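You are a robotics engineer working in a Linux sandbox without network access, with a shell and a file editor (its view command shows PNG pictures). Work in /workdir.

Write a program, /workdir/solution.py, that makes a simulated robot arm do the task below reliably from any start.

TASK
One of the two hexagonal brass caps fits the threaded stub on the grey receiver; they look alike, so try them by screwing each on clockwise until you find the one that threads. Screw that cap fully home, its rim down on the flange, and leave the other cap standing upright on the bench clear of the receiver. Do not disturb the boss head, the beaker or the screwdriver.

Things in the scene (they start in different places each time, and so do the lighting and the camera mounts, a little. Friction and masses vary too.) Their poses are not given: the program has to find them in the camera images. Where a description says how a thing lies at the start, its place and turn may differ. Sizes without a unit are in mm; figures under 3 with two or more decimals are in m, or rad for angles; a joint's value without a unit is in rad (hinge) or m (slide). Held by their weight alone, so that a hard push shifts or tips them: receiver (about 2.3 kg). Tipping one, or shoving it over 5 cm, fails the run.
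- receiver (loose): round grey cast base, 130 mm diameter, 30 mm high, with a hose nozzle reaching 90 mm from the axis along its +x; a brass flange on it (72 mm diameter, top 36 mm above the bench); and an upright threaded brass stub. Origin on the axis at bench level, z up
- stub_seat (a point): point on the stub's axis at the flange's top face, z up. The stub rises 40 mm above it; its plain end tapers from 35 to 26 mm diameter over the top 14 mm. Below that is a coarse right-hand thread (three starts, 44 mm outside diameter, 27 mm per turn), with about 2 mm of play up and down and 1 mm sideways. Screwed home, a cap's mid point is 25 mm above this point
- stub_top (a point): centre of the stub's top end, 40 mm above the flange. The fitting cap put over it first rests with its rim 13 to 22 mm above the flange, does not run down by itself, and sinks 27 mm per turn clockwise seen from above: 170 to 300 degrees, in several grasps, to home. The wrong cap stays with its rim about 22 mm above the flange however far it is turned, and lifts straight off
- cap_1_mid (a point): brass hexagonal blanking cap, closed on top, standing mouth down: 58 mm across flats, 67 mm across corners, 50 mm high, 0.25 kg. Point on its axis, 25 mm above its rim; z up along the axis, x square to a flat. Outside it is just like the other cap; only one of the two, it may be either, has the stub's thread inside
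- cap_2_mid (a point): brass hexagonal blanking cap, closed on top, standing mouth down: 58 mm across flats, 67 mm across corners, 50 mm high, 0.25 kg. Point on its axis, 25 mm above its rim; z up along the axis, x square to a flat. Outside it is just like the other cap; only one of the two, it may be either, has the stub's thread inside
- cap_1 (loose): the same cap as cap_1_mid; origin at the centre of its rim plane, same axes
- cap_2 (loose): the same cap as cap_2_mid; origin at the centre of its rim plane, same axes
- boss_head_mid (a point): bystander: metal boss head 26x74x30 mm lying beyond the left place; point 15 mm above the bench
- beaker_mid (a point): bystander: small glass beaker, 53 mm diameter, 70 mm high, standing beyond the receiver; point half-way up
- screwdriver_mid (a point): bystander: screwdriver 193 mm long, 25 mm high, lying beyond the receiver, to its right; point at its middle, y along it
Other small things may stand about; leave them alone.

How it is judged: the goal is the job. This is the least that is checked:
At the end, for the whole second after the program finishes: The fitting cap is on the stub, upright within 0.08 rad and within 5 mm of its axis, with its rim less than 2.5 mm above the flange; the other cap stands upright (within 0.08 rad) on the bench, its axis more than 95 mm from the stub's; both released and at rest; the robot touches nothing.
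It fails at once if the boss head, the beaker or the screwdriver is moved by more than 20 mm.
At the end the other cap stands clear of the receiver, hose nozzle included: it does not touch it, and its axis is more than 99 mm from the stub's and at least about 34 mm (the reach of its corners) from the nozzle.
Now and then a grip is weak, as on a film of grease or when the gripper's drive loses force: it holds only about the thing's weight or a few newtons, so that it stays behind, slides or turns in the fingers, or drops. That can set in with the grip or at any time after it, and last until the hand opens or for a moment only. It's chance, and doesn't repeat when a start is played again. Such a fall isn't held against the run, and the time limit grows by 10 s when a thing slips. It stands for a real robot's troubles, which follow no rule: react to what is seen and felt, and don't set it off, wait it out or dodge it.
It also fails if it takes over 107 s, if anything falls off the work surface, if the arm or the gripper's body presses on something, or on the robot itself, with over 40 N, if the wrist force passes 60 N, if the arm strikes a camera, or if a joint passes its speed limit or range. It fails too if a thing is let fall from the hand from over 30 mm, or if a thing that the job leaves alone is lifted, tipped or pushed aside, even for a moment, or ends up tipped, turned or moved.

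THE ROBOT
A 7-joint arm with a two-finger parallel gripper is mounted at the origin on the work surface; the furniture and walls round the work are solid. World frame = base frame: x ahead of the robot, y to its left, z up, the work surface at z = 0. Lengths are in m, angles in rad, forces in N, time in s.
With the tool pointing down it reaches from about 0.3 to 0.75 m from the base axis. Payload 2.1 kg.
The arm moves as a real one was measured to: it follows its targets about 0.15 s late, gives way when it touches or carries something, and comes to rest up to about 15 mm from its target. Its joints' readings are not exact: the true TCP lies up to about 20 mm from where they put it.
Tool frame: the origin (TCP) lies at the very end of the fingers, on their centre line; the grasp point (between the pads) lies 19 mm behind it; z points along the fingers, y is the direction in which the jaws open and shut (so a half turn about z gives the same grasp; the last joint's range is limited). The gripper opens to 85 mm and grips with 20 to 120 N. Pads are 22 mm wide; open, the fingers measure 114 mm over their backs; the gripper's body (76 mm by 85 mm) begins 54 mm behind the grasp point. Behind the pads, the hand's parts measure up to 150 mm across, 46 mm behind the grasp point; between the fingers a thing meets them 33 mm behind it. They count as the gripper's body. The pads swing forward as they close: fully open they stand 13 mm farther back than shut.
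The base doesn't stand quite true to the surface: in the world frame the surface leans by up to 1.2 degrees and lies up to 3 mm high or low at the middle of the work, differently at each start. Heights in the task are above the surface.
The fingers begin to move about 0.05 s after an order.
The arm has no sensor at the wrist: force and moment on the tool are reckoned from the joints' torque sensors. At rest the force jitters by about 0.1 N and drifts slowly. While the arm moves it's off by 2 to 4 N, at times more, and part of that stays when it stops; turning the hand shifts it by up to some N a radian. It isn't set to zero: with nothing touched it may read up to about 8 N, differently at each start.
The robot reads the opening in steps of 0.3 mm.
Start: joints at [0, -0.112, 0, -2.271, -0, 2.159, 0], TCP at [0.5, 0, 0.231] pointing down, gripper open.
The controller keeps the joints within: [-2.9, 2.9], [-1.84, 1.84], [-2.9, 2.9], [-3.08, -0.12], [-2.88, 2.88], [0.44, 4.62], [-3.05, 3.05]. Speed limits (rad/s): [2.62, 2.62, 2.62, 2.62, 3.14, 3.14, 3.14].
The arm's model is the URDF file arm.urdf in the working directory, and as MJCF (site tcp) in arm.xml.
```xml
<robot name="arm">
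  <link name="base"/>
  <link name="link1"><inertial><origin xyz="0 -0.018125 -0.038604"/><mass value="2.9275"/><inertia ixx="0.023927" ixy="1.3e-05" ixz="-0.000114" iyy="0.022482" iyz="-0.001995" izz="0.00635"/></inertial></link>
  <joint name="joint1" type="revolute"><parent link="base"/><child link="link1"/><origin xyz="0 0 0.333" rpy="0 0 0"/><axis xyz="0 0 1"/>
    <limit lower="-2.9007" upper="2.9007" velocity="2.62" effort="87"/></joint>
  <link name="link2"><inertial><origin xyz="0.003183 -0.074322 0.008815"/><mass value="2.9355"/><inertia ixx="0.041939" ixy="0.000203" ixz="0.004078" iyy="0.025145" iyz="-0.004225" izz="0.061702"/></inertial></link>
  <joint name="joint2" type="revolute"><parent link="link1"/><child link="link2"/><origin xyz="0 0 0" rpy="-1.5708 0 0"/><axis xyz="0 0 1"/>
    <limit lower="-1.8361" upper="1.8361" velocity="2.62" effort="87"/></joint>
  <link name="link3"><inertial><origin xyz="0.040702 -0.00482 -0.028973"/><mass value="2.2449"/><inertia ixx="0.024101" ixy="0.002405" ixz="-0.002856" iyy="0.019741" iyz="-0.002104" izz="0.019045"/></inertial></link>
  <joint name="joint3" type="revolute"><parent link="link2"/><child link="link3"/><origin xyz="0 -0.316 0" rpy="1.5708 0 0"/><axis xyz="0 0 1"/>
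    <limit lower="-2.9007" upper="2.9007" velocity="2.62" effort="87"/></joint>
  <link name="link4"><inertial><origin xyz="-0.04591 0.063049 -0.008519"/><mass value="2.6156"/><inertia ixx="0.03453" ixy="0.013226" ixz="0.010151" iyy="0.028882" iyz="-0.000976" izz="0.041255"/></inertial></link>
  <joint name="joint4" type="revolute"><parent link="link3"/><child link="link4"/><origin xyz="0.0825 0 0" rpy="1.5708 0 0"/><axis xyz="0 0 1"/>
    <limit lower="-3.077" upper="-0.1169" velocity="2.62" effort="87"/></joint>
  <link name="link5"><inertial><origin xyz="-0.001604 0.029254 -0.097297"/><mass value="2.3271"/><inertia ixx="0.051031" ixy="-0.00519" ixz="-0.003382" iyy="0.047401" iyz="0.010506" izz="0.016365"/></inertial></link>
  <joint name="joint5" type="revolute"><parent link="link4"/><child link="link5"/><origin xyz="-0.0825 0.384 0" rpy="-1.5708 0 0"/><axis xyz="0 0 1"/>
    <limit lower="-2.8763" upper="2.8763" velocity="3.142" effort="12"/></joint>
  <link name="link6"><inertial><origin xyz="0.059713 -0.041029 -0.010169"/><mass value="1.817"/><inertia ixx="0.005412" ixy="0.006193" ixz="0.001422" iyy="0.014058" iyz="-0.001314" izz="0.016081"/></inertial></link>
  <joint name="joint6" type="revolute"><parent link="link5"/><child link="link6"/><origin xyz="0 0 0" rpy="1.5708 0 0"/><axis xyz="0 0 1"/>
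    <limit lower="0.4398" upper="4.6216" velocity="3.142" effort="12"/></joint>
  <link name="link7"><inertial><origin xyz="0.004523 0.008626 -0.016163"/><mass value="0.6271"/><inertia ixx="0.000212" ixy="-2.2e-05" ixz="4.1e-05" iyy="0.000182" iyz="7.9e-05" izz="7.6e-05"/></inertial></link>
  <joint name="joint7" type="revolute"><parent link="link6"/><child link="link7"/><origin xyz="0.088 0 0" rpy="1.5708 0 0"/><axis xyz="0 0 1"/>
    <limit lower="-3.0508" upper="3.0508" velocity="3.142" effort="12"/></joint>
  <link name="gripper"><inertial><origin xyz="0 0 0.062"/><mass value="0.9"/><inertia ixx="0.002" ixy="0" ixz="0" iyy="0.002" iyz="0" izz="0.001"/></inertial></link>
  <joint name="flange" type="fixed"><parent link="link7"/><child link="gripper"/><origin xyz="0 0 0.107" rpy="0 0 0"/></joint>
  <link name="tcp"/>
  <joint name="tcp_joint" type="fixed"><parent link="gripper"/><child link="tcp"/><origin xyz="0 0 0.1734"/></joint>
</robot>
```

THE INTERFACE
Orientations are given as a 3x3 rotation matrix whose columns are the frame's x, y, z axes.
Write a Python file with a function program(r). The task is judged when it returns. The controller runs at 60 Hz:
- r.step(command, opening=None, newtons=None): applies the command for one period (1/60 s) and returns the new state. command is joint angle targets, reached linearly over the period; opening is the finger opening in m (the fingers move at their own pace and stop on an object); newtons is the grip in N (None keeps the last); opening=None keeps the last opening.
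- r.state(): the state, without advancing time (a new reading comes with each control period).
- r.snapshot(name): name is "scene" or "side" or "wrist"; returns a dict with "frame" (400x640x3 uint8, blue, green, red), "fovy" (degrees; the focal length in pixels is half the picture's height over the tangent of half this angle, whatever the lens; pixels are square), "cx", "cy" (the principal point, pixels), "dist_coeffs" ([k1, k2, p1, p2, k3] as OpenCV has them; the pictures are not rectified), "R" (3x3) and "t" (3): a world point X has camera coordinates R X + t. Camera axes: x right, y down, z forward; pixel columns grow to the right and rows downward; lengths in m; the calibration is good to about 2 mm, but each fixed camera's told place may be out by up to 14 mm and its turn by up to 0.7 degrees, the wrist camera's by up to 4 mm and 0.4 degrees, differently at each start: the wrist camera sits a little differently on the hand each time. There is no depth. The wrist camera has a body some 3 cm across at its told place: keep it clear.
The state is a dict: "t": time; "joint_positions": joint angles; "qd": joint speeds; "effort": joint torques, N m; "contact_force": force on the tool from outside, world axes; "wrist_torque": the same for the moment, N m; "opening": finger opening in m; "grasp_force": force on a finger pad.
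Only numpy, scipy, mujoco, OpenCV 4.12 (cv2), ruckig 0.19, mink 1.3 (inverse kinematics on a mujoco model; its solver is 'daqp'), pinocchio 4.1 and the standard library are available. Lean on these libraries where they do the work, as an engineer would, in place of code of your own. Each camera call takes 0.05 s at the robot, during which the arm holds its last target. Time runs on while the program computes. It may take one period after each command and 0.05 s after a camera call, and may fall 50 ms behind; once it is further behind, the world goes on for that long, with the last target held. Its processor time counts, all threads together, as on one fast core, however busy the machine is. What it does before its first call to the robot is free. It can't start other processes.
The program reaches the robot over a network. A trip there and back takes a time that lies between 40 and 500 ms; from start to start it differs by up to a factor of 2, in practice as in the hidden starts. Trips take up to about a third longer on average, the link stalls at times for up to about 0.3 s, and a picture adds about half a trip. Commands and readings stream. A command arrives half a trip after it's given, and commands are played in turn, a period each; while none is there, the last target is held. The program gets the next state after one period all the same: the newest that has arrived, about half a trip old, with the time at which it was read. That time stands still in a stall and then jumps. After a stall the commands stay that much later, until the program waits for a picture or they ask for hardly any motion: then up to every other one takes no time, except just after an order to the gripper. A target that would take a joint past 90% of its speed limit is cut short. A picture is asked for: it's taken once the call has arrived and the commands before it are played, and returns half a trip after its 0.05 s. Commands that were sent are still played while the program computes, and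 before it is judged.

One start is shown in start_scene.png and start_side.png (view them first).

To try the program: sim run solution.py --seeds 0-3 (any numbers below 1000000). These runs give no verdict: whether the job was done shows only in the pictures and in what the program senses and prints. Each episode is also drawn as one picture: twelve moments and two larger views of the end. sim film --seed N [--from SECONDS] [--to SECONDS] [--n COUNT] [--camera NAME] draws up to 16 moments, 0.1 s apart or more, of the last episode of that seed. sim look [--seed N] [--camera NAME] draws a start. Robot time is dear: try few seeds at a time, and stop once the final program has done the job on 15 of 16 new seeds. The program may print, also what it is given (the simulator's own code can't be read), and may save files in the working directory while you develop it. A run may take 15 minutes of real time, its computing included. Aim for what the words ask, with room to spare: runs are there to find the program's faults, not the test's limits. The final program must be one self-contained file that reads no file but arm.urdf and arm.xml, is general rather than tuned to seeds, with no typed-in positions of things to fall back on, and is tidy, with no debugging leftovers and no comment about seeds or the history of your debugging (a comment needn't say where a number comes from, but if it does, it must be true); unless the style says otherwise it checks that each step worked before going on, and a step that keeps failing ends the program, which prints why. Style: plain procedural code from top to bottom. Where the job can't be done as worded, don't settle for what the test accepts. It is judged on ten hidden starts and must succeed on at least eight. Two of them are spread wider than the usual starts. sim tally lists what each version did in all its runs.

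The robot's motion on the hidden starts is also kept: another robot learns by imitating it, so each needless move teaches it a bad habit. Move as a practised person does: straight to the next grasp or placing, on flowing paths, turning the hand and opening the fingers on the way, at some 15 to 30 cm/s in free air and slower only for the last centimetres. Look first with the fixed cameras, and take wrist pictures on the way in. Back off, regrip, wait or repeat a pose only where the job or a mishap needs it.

```bash
cd /workdir; ls -la; cat arm.xml; sim --help; nproc; free -g
```

View /workdir/start_scene.png

View /workdir/start_side.png

```text
total 824
drwxr-xr-x  3 agent agent   4096 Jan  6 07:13 .
drwxr-xr-x 23 root  root    4096 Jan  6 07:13 ..
-rw-r--r--  1 agent agent   3548 Jan  1  1970 arm.urdf
-rw-r--r--  1 agent agent   2521 Jan  1  1970 arm.xml
drwxr-xr-x  2 agent agent   4096 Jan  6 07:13 pics
-rw-r--r--  1 agent agent 382733 Jan  1  1970 start_scene.png
-rw-r--r--  1 agent agent 434528 Jan  1  1970 start_side.png
<mujoco model="arm">
  <compiler angle="radian" eulerseq="XYZ"/>
  <worldbody>
    <body name="link1" pos="0 0 0.333" euler="0 0 0">
      <joint name="joint1" axis="0 0 1" range="-2.9007 2.9007" armature="0.135"/>
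      <inertial pos="0 -0.018125 -0.038604" mass="2.9275" fullinertia="0.023927 0.022482 0.00635 1.3e-05 -0.000114 -0.001995"/>
      <body name="link2" pos="0 0 0" euler="-1.5708 0 0">
        <joint name="joint2" axis="0 0 1" range="-1.8361 1.8361" armature="0.271"/>
        <inertial pos="0.003183 -0.074322 0.008815" mass="2.9355" fullinertia="0.041939 0.025145 0.061702 0.000203 0.004078 -0.004225"/>
        <body name="link3" pos="0 -0.316 0" euler="1.5708 0 0">
          <joint name="joint3" axis="0 0 1" range="-2.9007 2.9007" armature="0.0984"/>
          <inertial pos="0.040702 -0.00482 -0.028973" mass="2.2449" fullinertia="0.024101 0.019741 0.019045 0.002405 -0.002856 -0.002104"/>
          <body name="link4" pos="0.0825 0 0" euler="1.5708 0 0">
            <joint name="joint4" axis="0 0 1" range="-3.077 -0.1169" armature="0.0771"/>
            <inertial pos="-0.04591 0.063049 -0.008519" mass="2.6156" fullinertia="0.03453 0.028882 0.041255 0.013226 0.010151 -0.000976"/>
            <body name="link5" pos="-0.0825 0.384 0" euler="-1.5708 0 0">
              <joint name="joint5" axis="0 0 1" range="-2.8763 2.8763" armature="0.0378"/>
              <inertial pos="-0.001604 0.029254 -0.097297" mass="2.3271" fullinertia="0.051031 0.047401 0.016365 -0.00519 -0.003382 0.010506"/>
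              <body name="link6" pos="0 0 0" euler="1.5708 0 0">
                <joint name="joint6" axis="0 0 1" range="0.4398 4.6216" armature="0.0402"/>
                <inertial pos="0.059713 -0.041029 -0.010169" mass="1.817" fullinertia="0.005412 0.014058 0.016081 0.006193 0.001422 -0.001314"/>
                <body name="link7" pos="0.088 0 0" euler="1.5708 0 0">
                  <joint name="joint7" axis="0 0 1" range="-3.0508 3.0508" armature="0.0228"/>
                  <inertial pos="0.004523 0.008626 -0.016163" mass="0.6271" fullinertia="0.000212 0.000182 7.6e-05 -2.2e-05 4.1e-05 7.9e-05"/>
                  <body name="gripper" pos="0 0 0.107" euler="0 0 0">
                    <inertial pos="0 0 0.062" mass="0.9" diaginertia="0.002 0.002 0.001"/>
                    <site name="tcp" pos="0 0 0.1734"/>
                  </body>
                </body>
              </body>
            </body>
          </body>
        </body>
      </body>
    </body>
  </worldbody>
</mujoco>usage: sim [-h] {run,look,film,tally} ...

positional arguments:
  {run,look,film,tally}

options:
  -h, --help            show this help message and exit
4
               total        used        free      shared  buff/cache   available
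Mem:               7           0           6           0           0           7
Swap:              0           0           0
```

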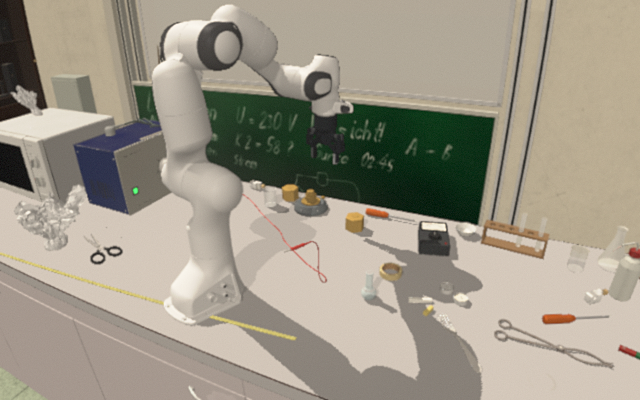

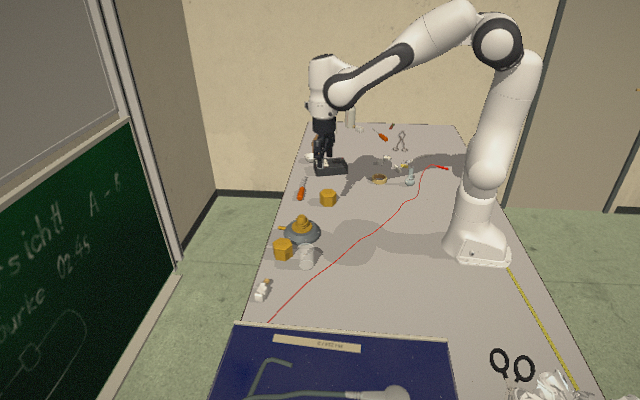

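```bash
cd /workdir; ls pics; for c in run look film tally; do sim $c --help; done; python3 -c "import sys;print(sys.version)"; pip list 2>/dev/null
```

```text
usage: sim run [-h] [--seeds SEEDS] [--film] program

positional arguments:
  program

options:
  -h, --help     show this help message and exit
  --seeds SEEDS
  --film
usage: sim look [-h] [--seed SEED] [--camera CAMERA]

options:
  -h, --help       show this help message and exit
  --seed SEED
  --camera CAMERA
usage: sim film [-h] [--seed SEED] [--from START] [--to STOP] [--n N]
                [--camera CAMERA]

options:
  -h, --help       show this help message and exit
  --seed SEED
  --from START
  --to STOP
  --n N
  --camera CAMERA
usage: sim tally [-h] [program]

positional arguments:
  program

options:
  -h, --help  show this help message and exit
3.13.15 (main, Aug  5 2026, 12:25:43) [GCC 15.3.0]
```

```bash
cd /workdir; mkdir -p dev data; cat > dev/probe0.py <<'E'
import numpy as np, pickle, time, os
def program(r):
    s=r.state(); print(s)
    out={}
    for n in ("scene","side","wrist"):
        d=r.snapshot(n); out[n]=d
        print(n,{k:v for k,v in d.items() if k!='frame'}, r.state()['t'])
    out['state']=r.state()
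    pickle.dump(out,open('/workdir/data/start_%d.pkl'%int(time.time()*1000),'wb'))
E
time sim run dev/probe0.py --seeds 0-3; ls data pics
```

```text
seed 0: ran (2.04 s)
  peaks (forces smoothed over 0.04 s; joint_speed as a share of its limit): {'wrist_N': 0.06, 'joint_speed': 0.0}
  printed:
    {'t': 0.0, 'joint_positions': array([-2.31707970e-06, -1.09129058e-01,  2.02728984e-05, -2.27037290e+00,
           -2.17573236e-07,  2.15930467e+00,  4.23567878e-06]), 'qd': array([-0.00205977, -0.00085695, -0.00168371, -0.00029536,  0.00106546,
            0.00336064,  0.0006774 ]), 'effort': array([ -1.46988449, -29.16716883,  -1.59689474,  24.06918474,
             0.32898833,   2.23717584,  -0.12666447]), 'contact_force': array([ 2.06215927,  2.49398092, -4.08367806]), 'wrist_torque': array([ 0.21962131, -0.32018218, -0.08601979]), 'grasp_force': 0.0, 'opening': 0.08544900000000001}
    scene {'fovy': 50.38726544126063, 'cx': 324.6482495589387, 'cy': 196.5865365939777, 'dist_coeffs': array([-0.1060784,  0.       ,  0.       ,  0.       ,  0.       ]), 'R': array([[ 0.61726468, -0.78547503, -0.04486963],
           [-0.36054684, -0.23172369, -0.90349882],
           [ 0.69927841,  0.57387551, -0.42623539]]), 't': array([-0.32024688,  0.26025974,  1.1682362 ])} 0.175
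    side {'fovy': 57.708887736402616, 'cx': 316.8011250462548, 'cy': 201.5994597066189, 'dist_coeffs': array([-0.06095764,  0.        ,  0.        ,  0.        ,  0.        ]), 'R': array([[-0.92293731, -0.38476288, -0.01201022],
           [-0.20402437,  0.51537736, -0.83232219],
           [ 0.32643648, -0.76573083, -0.554162  ]]), 't': array([0.48866513, 0.15848653, 1.20147324])} 0.4417
    wrist {'fovy': 69.99408038629629, 'cx': 318.82844542851274, 'cy': 198.16507423972317, 'dist_coeffs': array([0.01399421, 0.        , 0.        , 0.        , 0.        ]), 'R': array([[-6.96859509e-04,  9.99999733e-01,  2.22049954e-04],
           [ 9.59385720e-01,  6.05917616e-04,  2.82096920e-01],
           [ 2.82096710e-01,  4.09613476e-04, -9.59385886e-01]]), 't': array([-0.0061643 , -0.51601645,  0.23909505])} 0.6833
seed 1: ran (2.09 s)
  peaks (forces smoothed over 0.04 s; joint_speed as a share of its limit): {'wrist_N': 0.06, 'joint_speed': 0.0}
  printed:
    {'t': 0.0, 'joint_positions': array([ 5.43537165e-07, -1.09099594e-01,  6.03307843e-07, -2.27036945e+00,
            6.41429362e-07,  2.15931954e+00, -1.31952417e-06]), 'qd': array([-0.00187096, -0.0001655 ,  0.00183879,  0.00166209,  0.00104513,
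            0.00222203,  0.00093401]), 'effort': array([  1.99868059, -27.50343504,   1.8947549 ,  23.7990447 ,
             0.72187866,   2.63926159,  -0.31834731]), 'contact_force': array([-0.03458803, -3.42531048, -1.0813003 ]), 'wrist_torque': array([-0.06920841,  0.07888634, -0.26987945]), 'grasp_force': 0.0, 'opening': 0.08544900000000001}
    scene {'fovy': 50.38726544126063, 'cx': 324.6482495589387, 'cy': 196.5865365939777, 'dist_coeffs': array([-0.1060784,  0.       ,  0.       ,  0.       ,  0.       ]), 'R': array([[ 0.62816255, -0.77793206, -0.01528155],
           [-0.35121007, -0.26595937, -0.89772885],
           [ 0.69430778,  0.56928668, -0.44028329]]), 't': array([-0.32574432,  0.26809332,  1.14175078])} 0.1833
    side {'fovy': 57.708887736402616, 'cx': 316.8011250462548, 'cy': 201.5994597066189, 'dist_coeffs': array([-0.06095764,  0.        ,  0.        ,  0.        ,  0.        ]), 'R': array([[-0.93067742, -0.3656127 ,  0.01291893],
           [-0.21503387,  0.51812323, -0.82783378],
           [ 0.29597294, -0.77322421, -0.5608247 ]]), 't': array([0.48348066, 0.16558315, 1.22772645])} 0.4583
    wrist {'fovy': 69.99408038629629, 'cx': 318.82844542851274, 'cy': 198.16507423972317, 'dist_coeffs': array([0.01399421, 0.        , 0.        , 0.        , 0.        ]), 'R': array([[-6.81277095e-04,  9.99999743e-01,  2.23805860e-04],
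           [ 9.59389471e-01,  5.90478127e-04,  2.82084197e-01],
           [ 2.82083992e-01,  4.06894488e-04, -9.59389627e-01]]), 't': array([-0.0061727 , -0.51601503,  0.23909108])} 0.7083
seed 2: ran (2.23 s)
  peaks (forces smoothed over 0.04 s; joint_speed as a share of its limit): {'wrist_N': 0.06, 'joint_speed': 0.0}
  printed:
    {'t': 0.0, 'joint_positions': array([ 4.09403733e-06, -1.09131828e-01,  2.86985796e-05, -2.27037379e+00,
           -2.43007873e-06,  2.15931328e+00,  5.86655870e-07]), 'qd': array([ 0.00134699,  0.00077593,  0.00128573, -0.0013887 ,  0.00119136,
            0.00032625,  0.00034402]), 'effort': array([ -0.14499486, -29.24607833,  -0.25936833,  24.74887401,
             0.41358169,   2.7315804 ,  -0.05894868]), 'contact_force': array([-0.16732008, -0.44383971, -3.78333005]), 'wrist_torque': array([ 0.30954299, -0.0245276 , -0.01268064]), 'grasp_force': 0.0, 'opening': 0.08544900000000001}
    scene {'fovy': 50.38726544126063, 'cx': 324.6482495589387, 'cy': 196.5865365939777, 'dist_coeffs': array([-0.1060784,  0.       ,  0.       ,  0.       ,  0.       ]), 'R': array([[ 0.62961565, -0.77683379, -0.01064911],
           [-0.33412188, -0.25837671, -0.90642377],
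           [ 0.70138913,  0.57425669, -0.42223518]]), 't': array([-0.32140753,  0.2427931 ,  1.1675484 ])} 0.25
    side {'fovy': 57.708887736402616, 'cx': 316.8011250462548, 'cy': 201.5994597066189, 'dist_coeffs': array([-0.06095764,  0.        ,  0.        ,  0.        ,  0.        ]), 'R': array([[-0.92081781, -0.3883515 , -0.03574456],
           [-0.19231799,  0.53190842, -0.82467401],
           [ 0.33927622, -0.75250019, -0.56447773]]), 't': array([0.53272476, 0.15298884, 1.19924359])} 0.5417
    wrist {'fovy': 69.99408038629629, 'cx': 318.82844542851274, 'cy': 198.16507423972317, 'dist_coeffs': array([0.01399421, 0.        , 0.        , 0.        , 0.        ]), 'R': array([[-7.07122988e-04,  9.99999726e-01,  2.20811157e-04],
           [ 9.59384662e-01,  6.16112181e-04,  2.82100497e-01],
           [ 2.82100284e-01,  4.11322584e-04, -9.59384835e-01]]), 't': array([-0.00617885, -0.5160128 ,  0.23909358])} 0.85
seed 3: ran (2.17 s)
  peaks (forces smoothed over 0.04 s; joint_speed as a share of its limit): {'wrist_N': 0.05, 'joint_speed': 0.0}
  printed:
    {'t': 0.0, 'joint_positions': array([ 1.51587631e-06, -1.09159373e-01, -6.20307010e-07, -2.27038188e+00,
            4.27532465e-06,  2.15930373e+00,  1.43949805e-06]), 'qd': array([ 2.65659754e-04,  1.17767431e-03, -9.42022769e-05, -1.22710655e-03,
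           -7.99007662e-06, -1.16411701e-03,  1.71803267e-05]), 'effort': array([-5.17056365e-01, -2.70055393e+01, -6.43136506e-01,  2.16553956e+01,
            6.18252236e-01,  1.93063233e+00, -5.43796011e-03]), 'contact_force': array([1.49571207, 0.68947726, 1.49812939]), 'wrist_torque': array([ 0.03184593, -0.15837404,  0.03258828]), 'grasp_force': 0.0, 'opening': 0.08544900000000001}
    scene {'fovy': 50.38726544126063, 'cx': 324.6482495589387, 'cy': 196.5865365939777, 'dist_coeffs': array([-0.1060784,  0.       ,  0.       ,  0.       ,  0.       ]), 'R': array([[ 0.64826304, -0.760591  ,  0.0354452 ],
           [-0.29514627, -0.29392449, -0.90911884],
           [ 0.70188582,  0.57888663, -0.41502599]]), 't': array([-0.31556423,  0.23441763,  1.15219381])} 0.2083
    side {'fovy': 57.708887736402616, 'cx': 316.8011250462548, 'cy': 201.5994597066189, 'dist_coeffs': array([-0.06095764,  0.        ,  0.        ,  0.        ,  0.        ]), 'R': array([[-0.90687343, -0.42137441,  0.00491791],
           [-0.23524389,  0.49653552, -0.83553144],
           [ 0.34962965, -0.75887818, -0.54942062]]), 't': array([0.49988118, 0.17391496, 1.20106266])} 0.4833
    wrist {'fovy': 69.99408038629629, 'cx': 318.82844542851274, 'cy': 198.16507423972317, 'dist_coeffs': array([0.01399421, 0.        , 0.        , 0.        , 0.        ]), 'R': array([[-6.81138225e-04,  9.99999743e-01,  2.23751393e-04],
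           [ 9.59380780e-01,  5.90347728e-04,  2.82113756e-01],
           [ 2.82113551e-01,  4.06821249e-04, -9.59380935e-01]]), 't': array([-0.00616907, -0.51601984,  0.23909699])} 0.7917
4 run
data:
start_1799219620279.pkl
start_1799219620422.pkl
start_1799219620484.pkl
start_1799219620845.pkl

pics:

real	0m14.755s
user	0m0.046s
sys	0m0.008s
```

```bash
cd /workdir; cat > dev/mont.py <<'E'
import pickle,glob,cv2,numpy as np
rows=[]
for f in sorted(glob.glob('data/start_*.pkl')):
    d=pickle.load(open(f,'rb'))
    print(f,d['state']['t'],[(-d[n]['R'].T@d[n]['t']).round(3) for n in ('scene','side','wrist')])
    rows.append(np.hstack([d[n]['frame'] for n in ('scene','side','wrist')]))
cv2.imwrite('data/m.png',np.vstack(rows))
E
python3 dev/mont.py; ls -R pics
```

View /workdir/data/m.png

```text
data/start_1799219620279.pkl 0.7917 [array([-0.535, -0.838,  0.702]), array([0.074, 1.036, 0.803]), array([0.428, 0.006, 0.375])]
data/start_1799219620422.pkl 0.6833 [array([-0.525, -0.862,  0.719]), array([0.091, 1.026, 0.804]), array([0.428, 0.006, 0.375])]
data/start_1799219620484.pkl 0.7083 [array([-0.494, -0.832,  0.738]), array([0.122, 1.04 , 0.819]), array([0.428, 0.006, 0.375])]
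data/start_1799219620845.pkl 0.85 [array([-0.535, -0.857,  0.71 ]), array([0.113, 1.028, 0.822]), array([0.428, 0.006, 0.375])]
pics:
```

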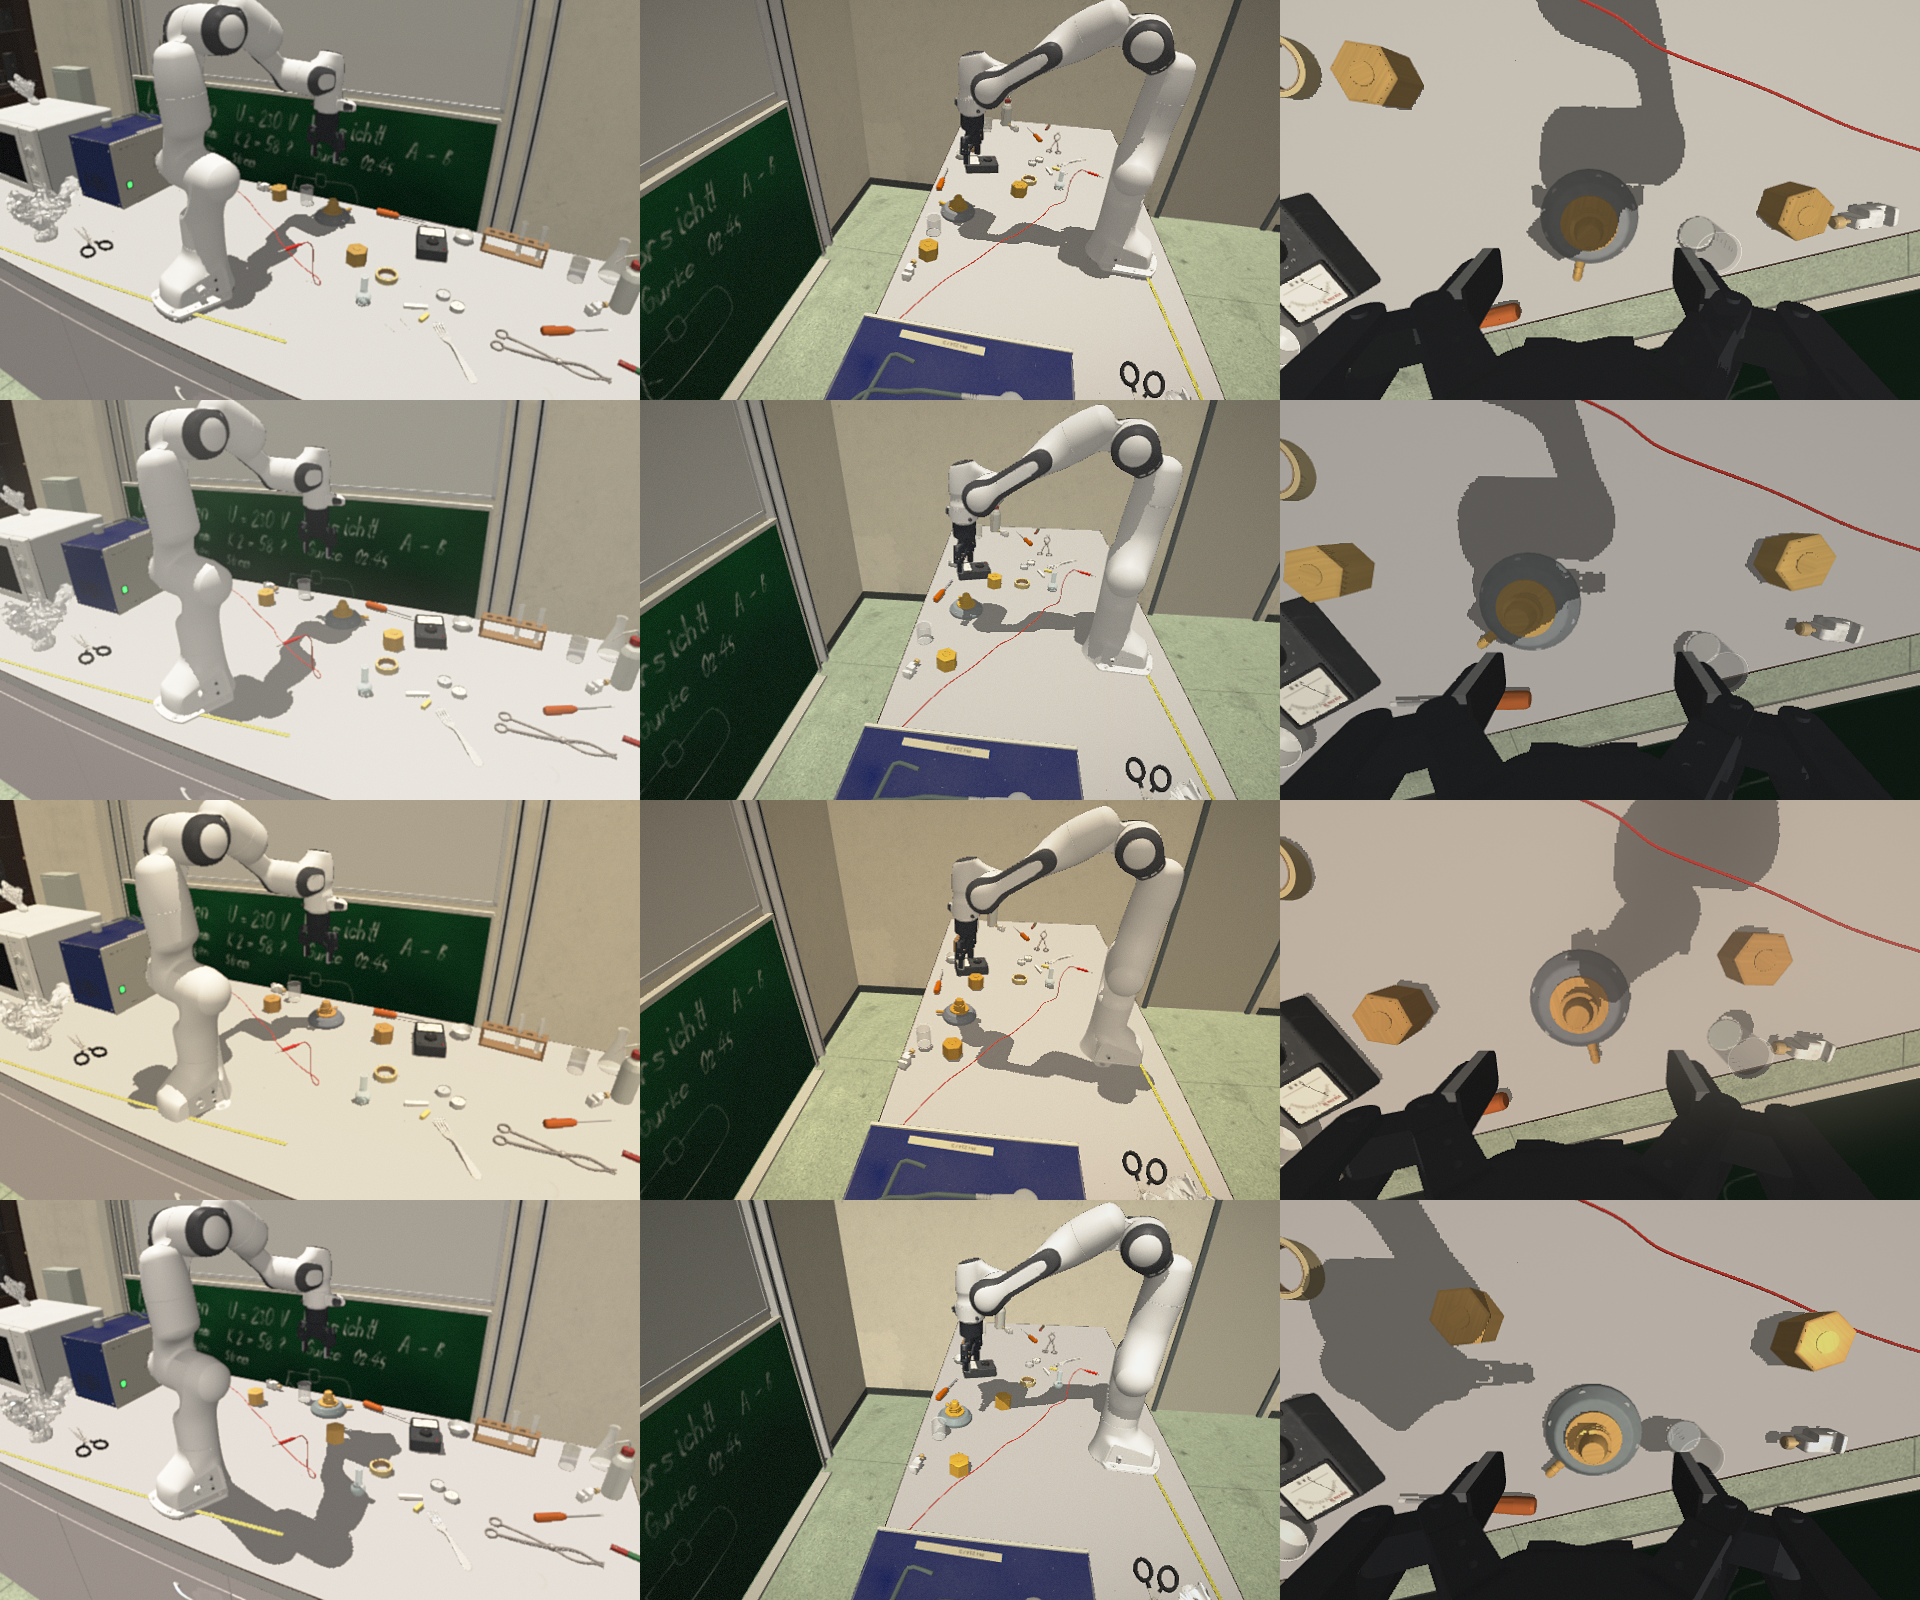

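```bash
cd /workdir; cat > dev/mont2.py <<'E'
import pickle,glob,cv2,numpy as np
fs=sorted(glob.glob('data/start_*.pkl'))
ds=[pickle.load(open(f,'rb')) for f in fs]
cv2.imwrite('data/m.png',np.vstack([cv2.resize(d['wrist']['frame'][:300],None,fx=3,fy=3,interpolation=cv2.INTER_CUBIC) for d in ds[2:]]))
rows=[np.hstack([cv2.resize(d['scene']['frame'][165:290,230:460],None,fx=4,fy=4,interpolation=cv2.INTER_CUBIC),cv2.resize(d['side']['frame'][160:285,230:460],None,fx=4,fy=4,interpolation=cv2.INTER_CUBIC)]) for d in ds]
cv2.imwrite('data/m2.png',np.vstack(rows))
E
python3 dev/mont2.py
```

View /workdir/data/m.png

View /workdir/data/m2.png

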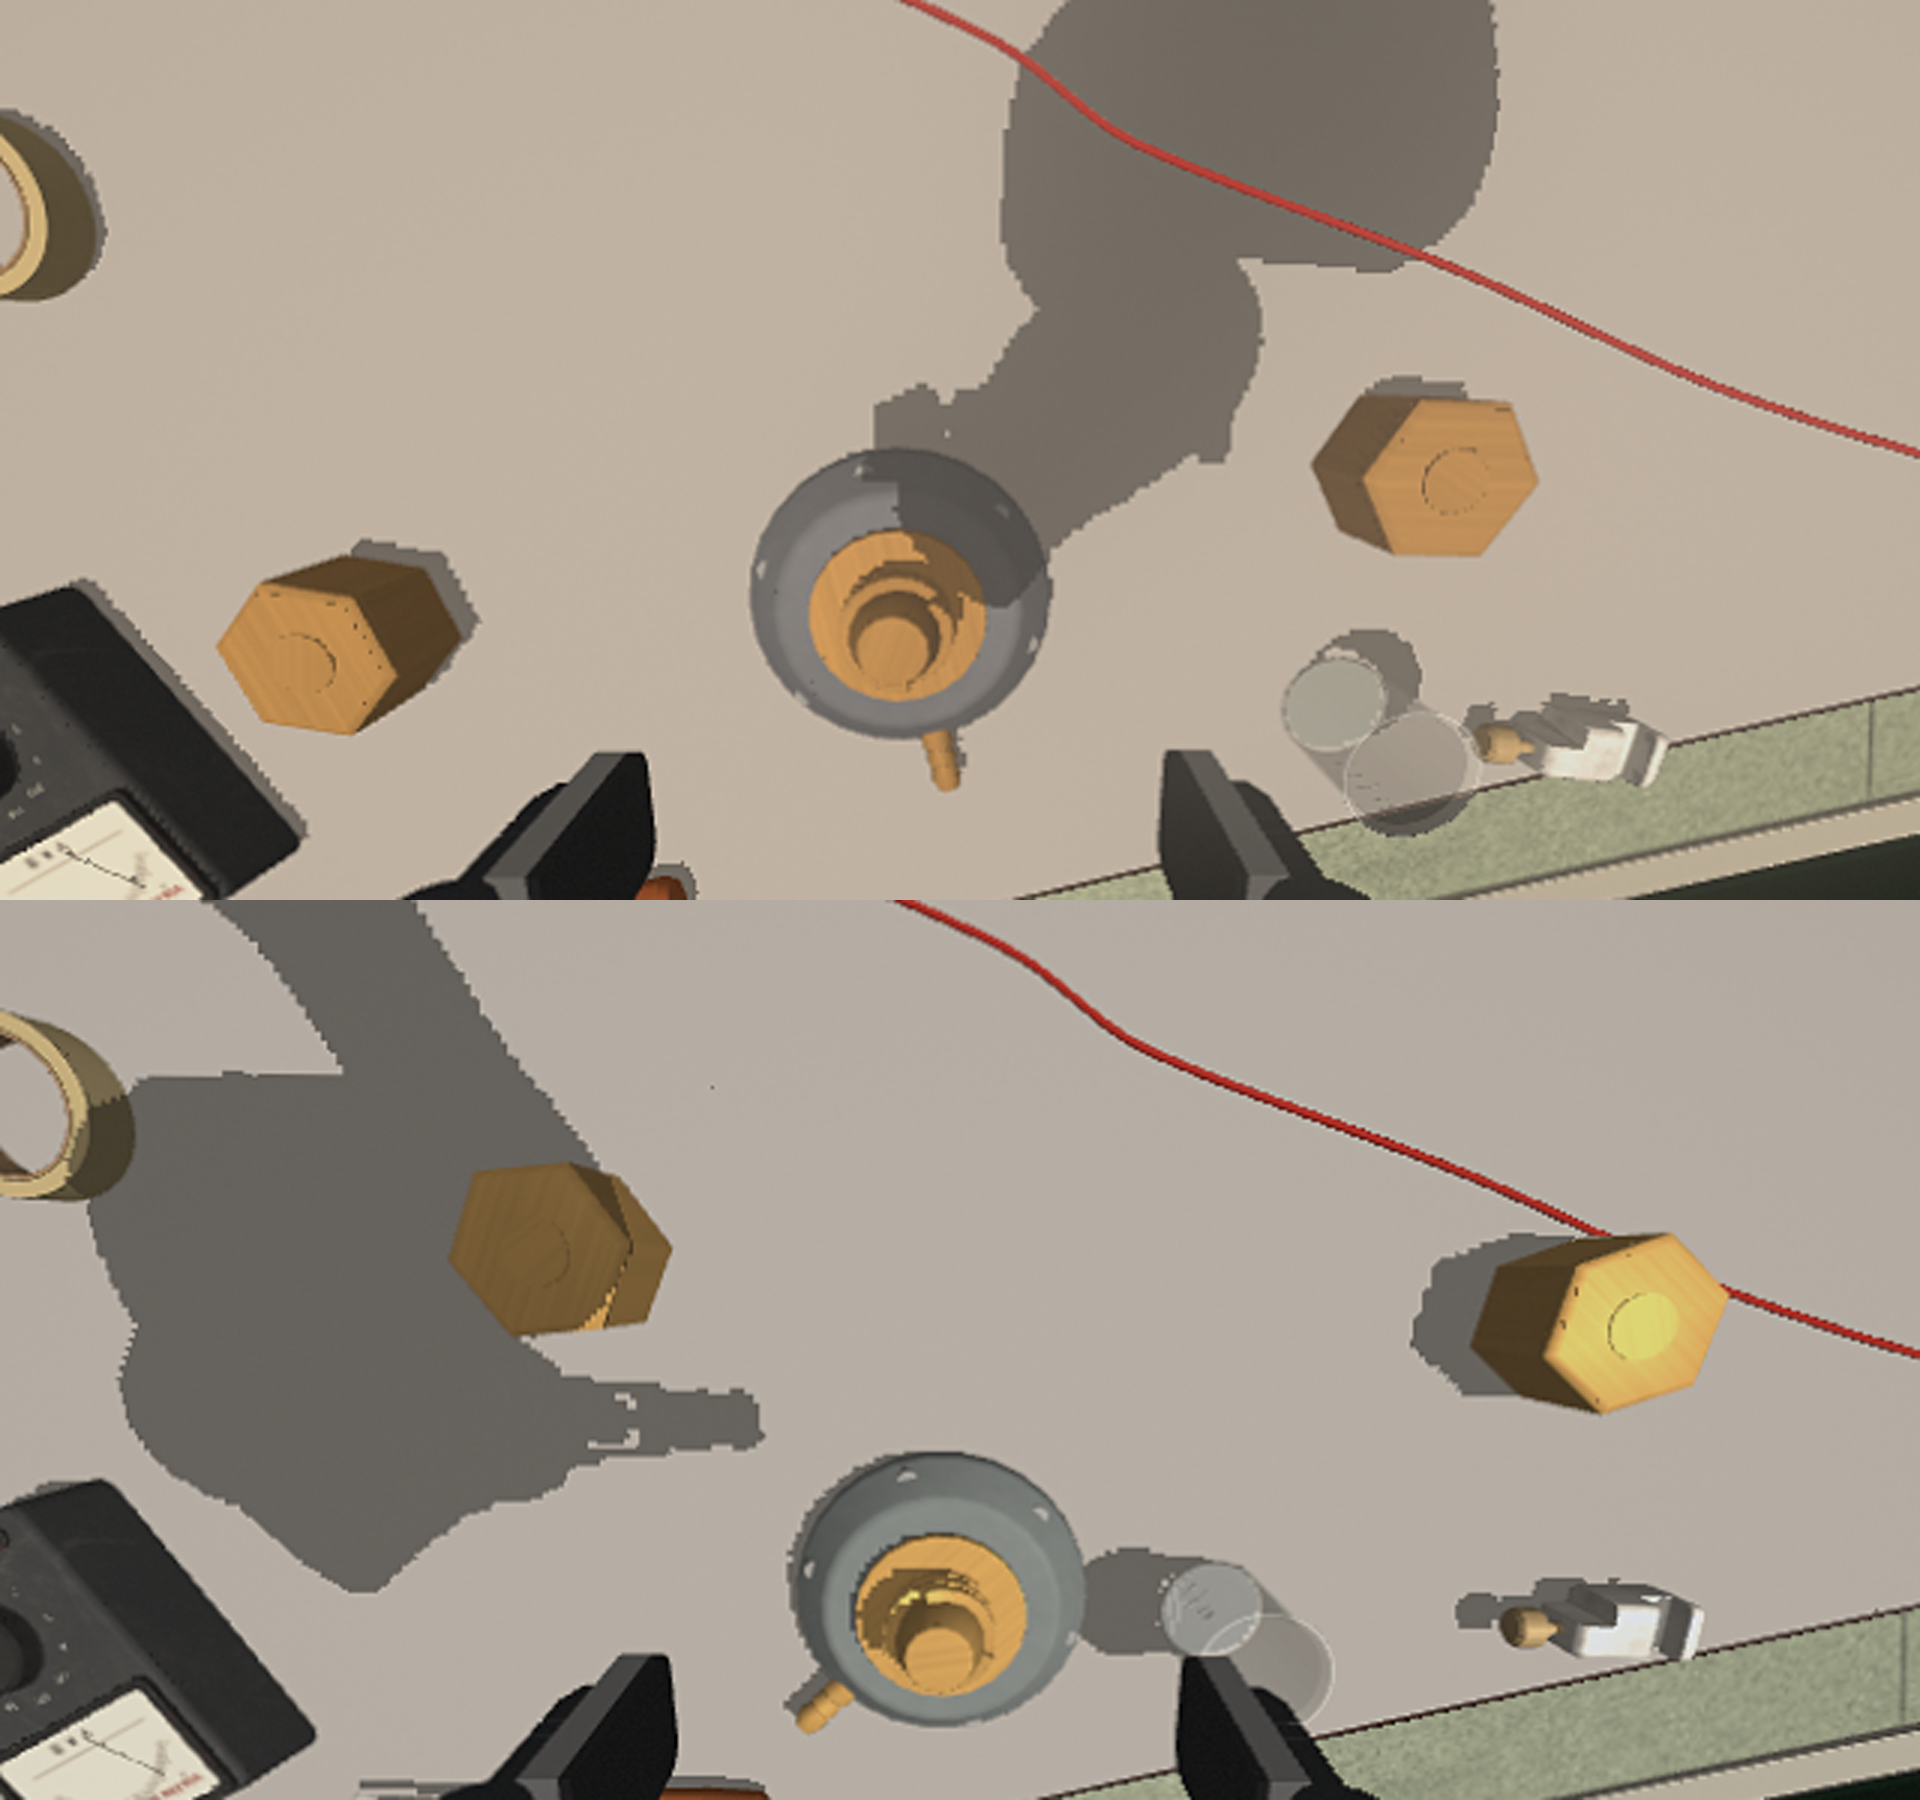

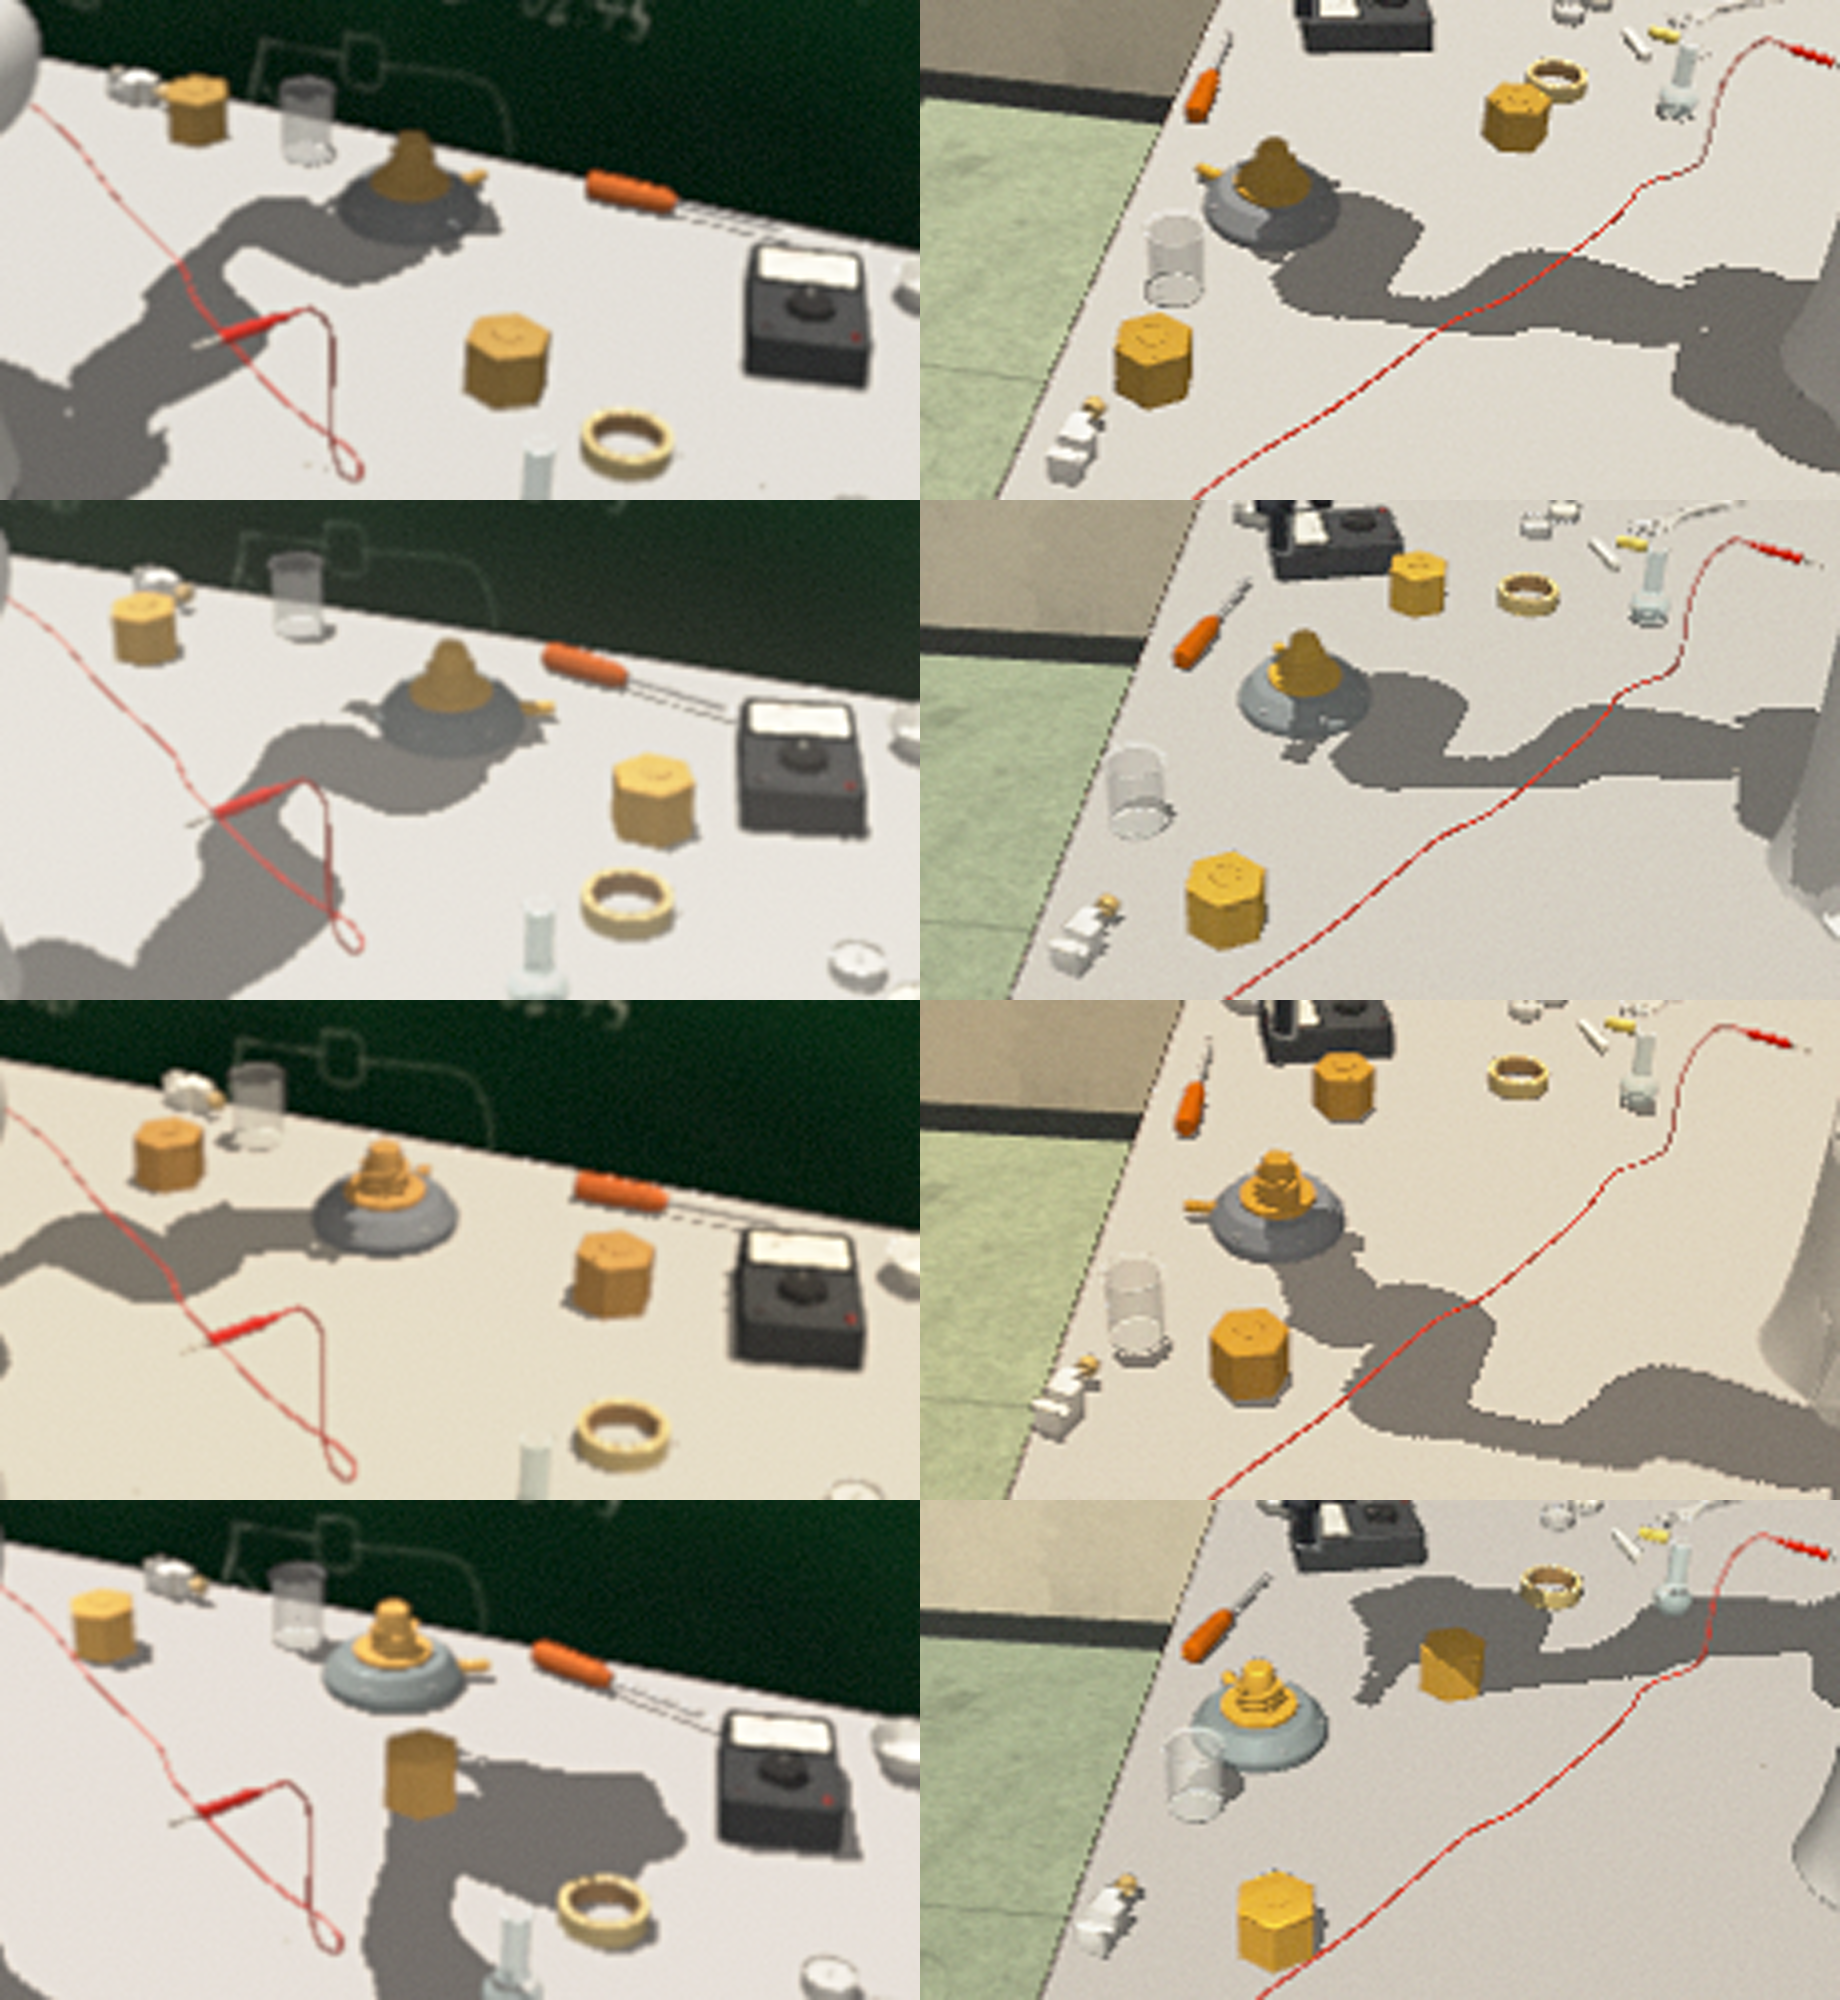

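```bash
cd /workdir; cat > dev/probe1.py <<'E'
import numpy as np, pickle, time, mujoco, mink
from scipy.spatial.transform import Rotation as Rot
M=mujoco.MjModel.from_xml_path('arm.xml'); C=mink.Configuration(M)
T=mink.FrameTask('tcp','site',1.0,1.0); P=mink.PostureTask(M,1e-2)
Q0=np.array([0,-0.112,0,-2.271,0,2.159,0.]); C.update(Q0); P.set_target(Q0)
R0=C.get_transform_frame_to_world('tcp','site').rotation().as_matrix()
def ik(x):
    R=Rot.from_euler('z',x[3]).as_matrix()@np.diag([1,-1,-1.])
    T.set_target(mink.SE3.from_rotation_and_translation(mink.SO3.from_matrix(R),x[:3]))
    q=Q0.copy(); q[6]=C.q[6]; P.set_target(q)
    for _ in range(2): C.integrate_inplace(mink.solve_ik(C,[T,P],1.0,'daqp',1e-6),1.0)
    return C.q.copy()
def program(r):
    print(R0.round(3))
    log=[];pics=[]; x=np.array([.5,0,.231,0.])
    def snap(n='wrist'):
        d=r.snapshot(n); d['state']=r.state(); d['k']=len(log); d['name']=n; pics.append(d)
    def go(y,Tm,hold=0.8):
        nonlocal x
        y=np.array(y,float);n=int(Tm*60)
        for i in range(1,n+1+int(hold*60)):
            u=min(1,i/n);s=u**3*(10-15*u+6*u*u);xx=x+(y-x)*s
            q=ik(xx); st=r.step(q); log.append((xx,q,st))
        x=y
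    for n in('scene','side','wrist'):snap(n)
    go([.5,0,.231,0],.1,.3)
    go([.48,-.2,.15,0.8],1.4); snap()
    go([.48,-.2,.125,0.8],.6)
    go([.485,-.2,.125,0.8],.3,.5); go([.48,-.195,.125,0.8],.3,.5)
    go([.52,0,.15,2.7],1.6); snap()
    go([.52,0,.13,2.7],1.0)
    go([.52,0,.13,-2.7],4.0); snap()
    go([.48,.22,.14,-1.],1.5); snap()
    go([.42,.22,.14,-1.],2.);go([.42,.16,.14,-1.],2.)
    go([.54,0.03,.14,0],1.2); snap()
    pickle.dump((log,pics),open('/workdir/data/p1_%d.pkl'%int(time.time()*1000),'wb'))
E
time sim run dev/probe1.py --seeds 4-5; ls data
```

```text
seed 4: ran (27.62 s)
  peaks (forces smoothed over 0.04 s; joint_speed as a share of its limit): {'wrist_N': 1.38, 'joint_speed': 0.68}
  printed:
    [[ 1.  0. -0.]
     [ 0. -1.  0.]
     [-0. -0. -1.]]
seed 5: ran (27.82 s, 0.06 s of it while the program computed)
  peaks (forces smoothed over 0.04 s; joint_speed as a share of its limit): {'wrist_N': 1.66, 'joint_speed': 0.68}
  printed:
    [[ 1.  0. -0.]
     [ 0. -1.  0.]
     [-0. -0. -1.]]
seed 4 drawn, picture: /workdir/pics/film_6_4.png
seed 5 drawn, picture: /workdir/pics/film_6_5.png
2 run
m.png
m2.png
p1_1799219795580.pkl
p1_1799219795759.pkl
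start_1799219620279.pkl
start_1799219620422.pkl
start_1799219620484.pkl
start_1799219620845.pkl

real	1m0.950s
user	0m0.043s
sys	0m0.016s
```

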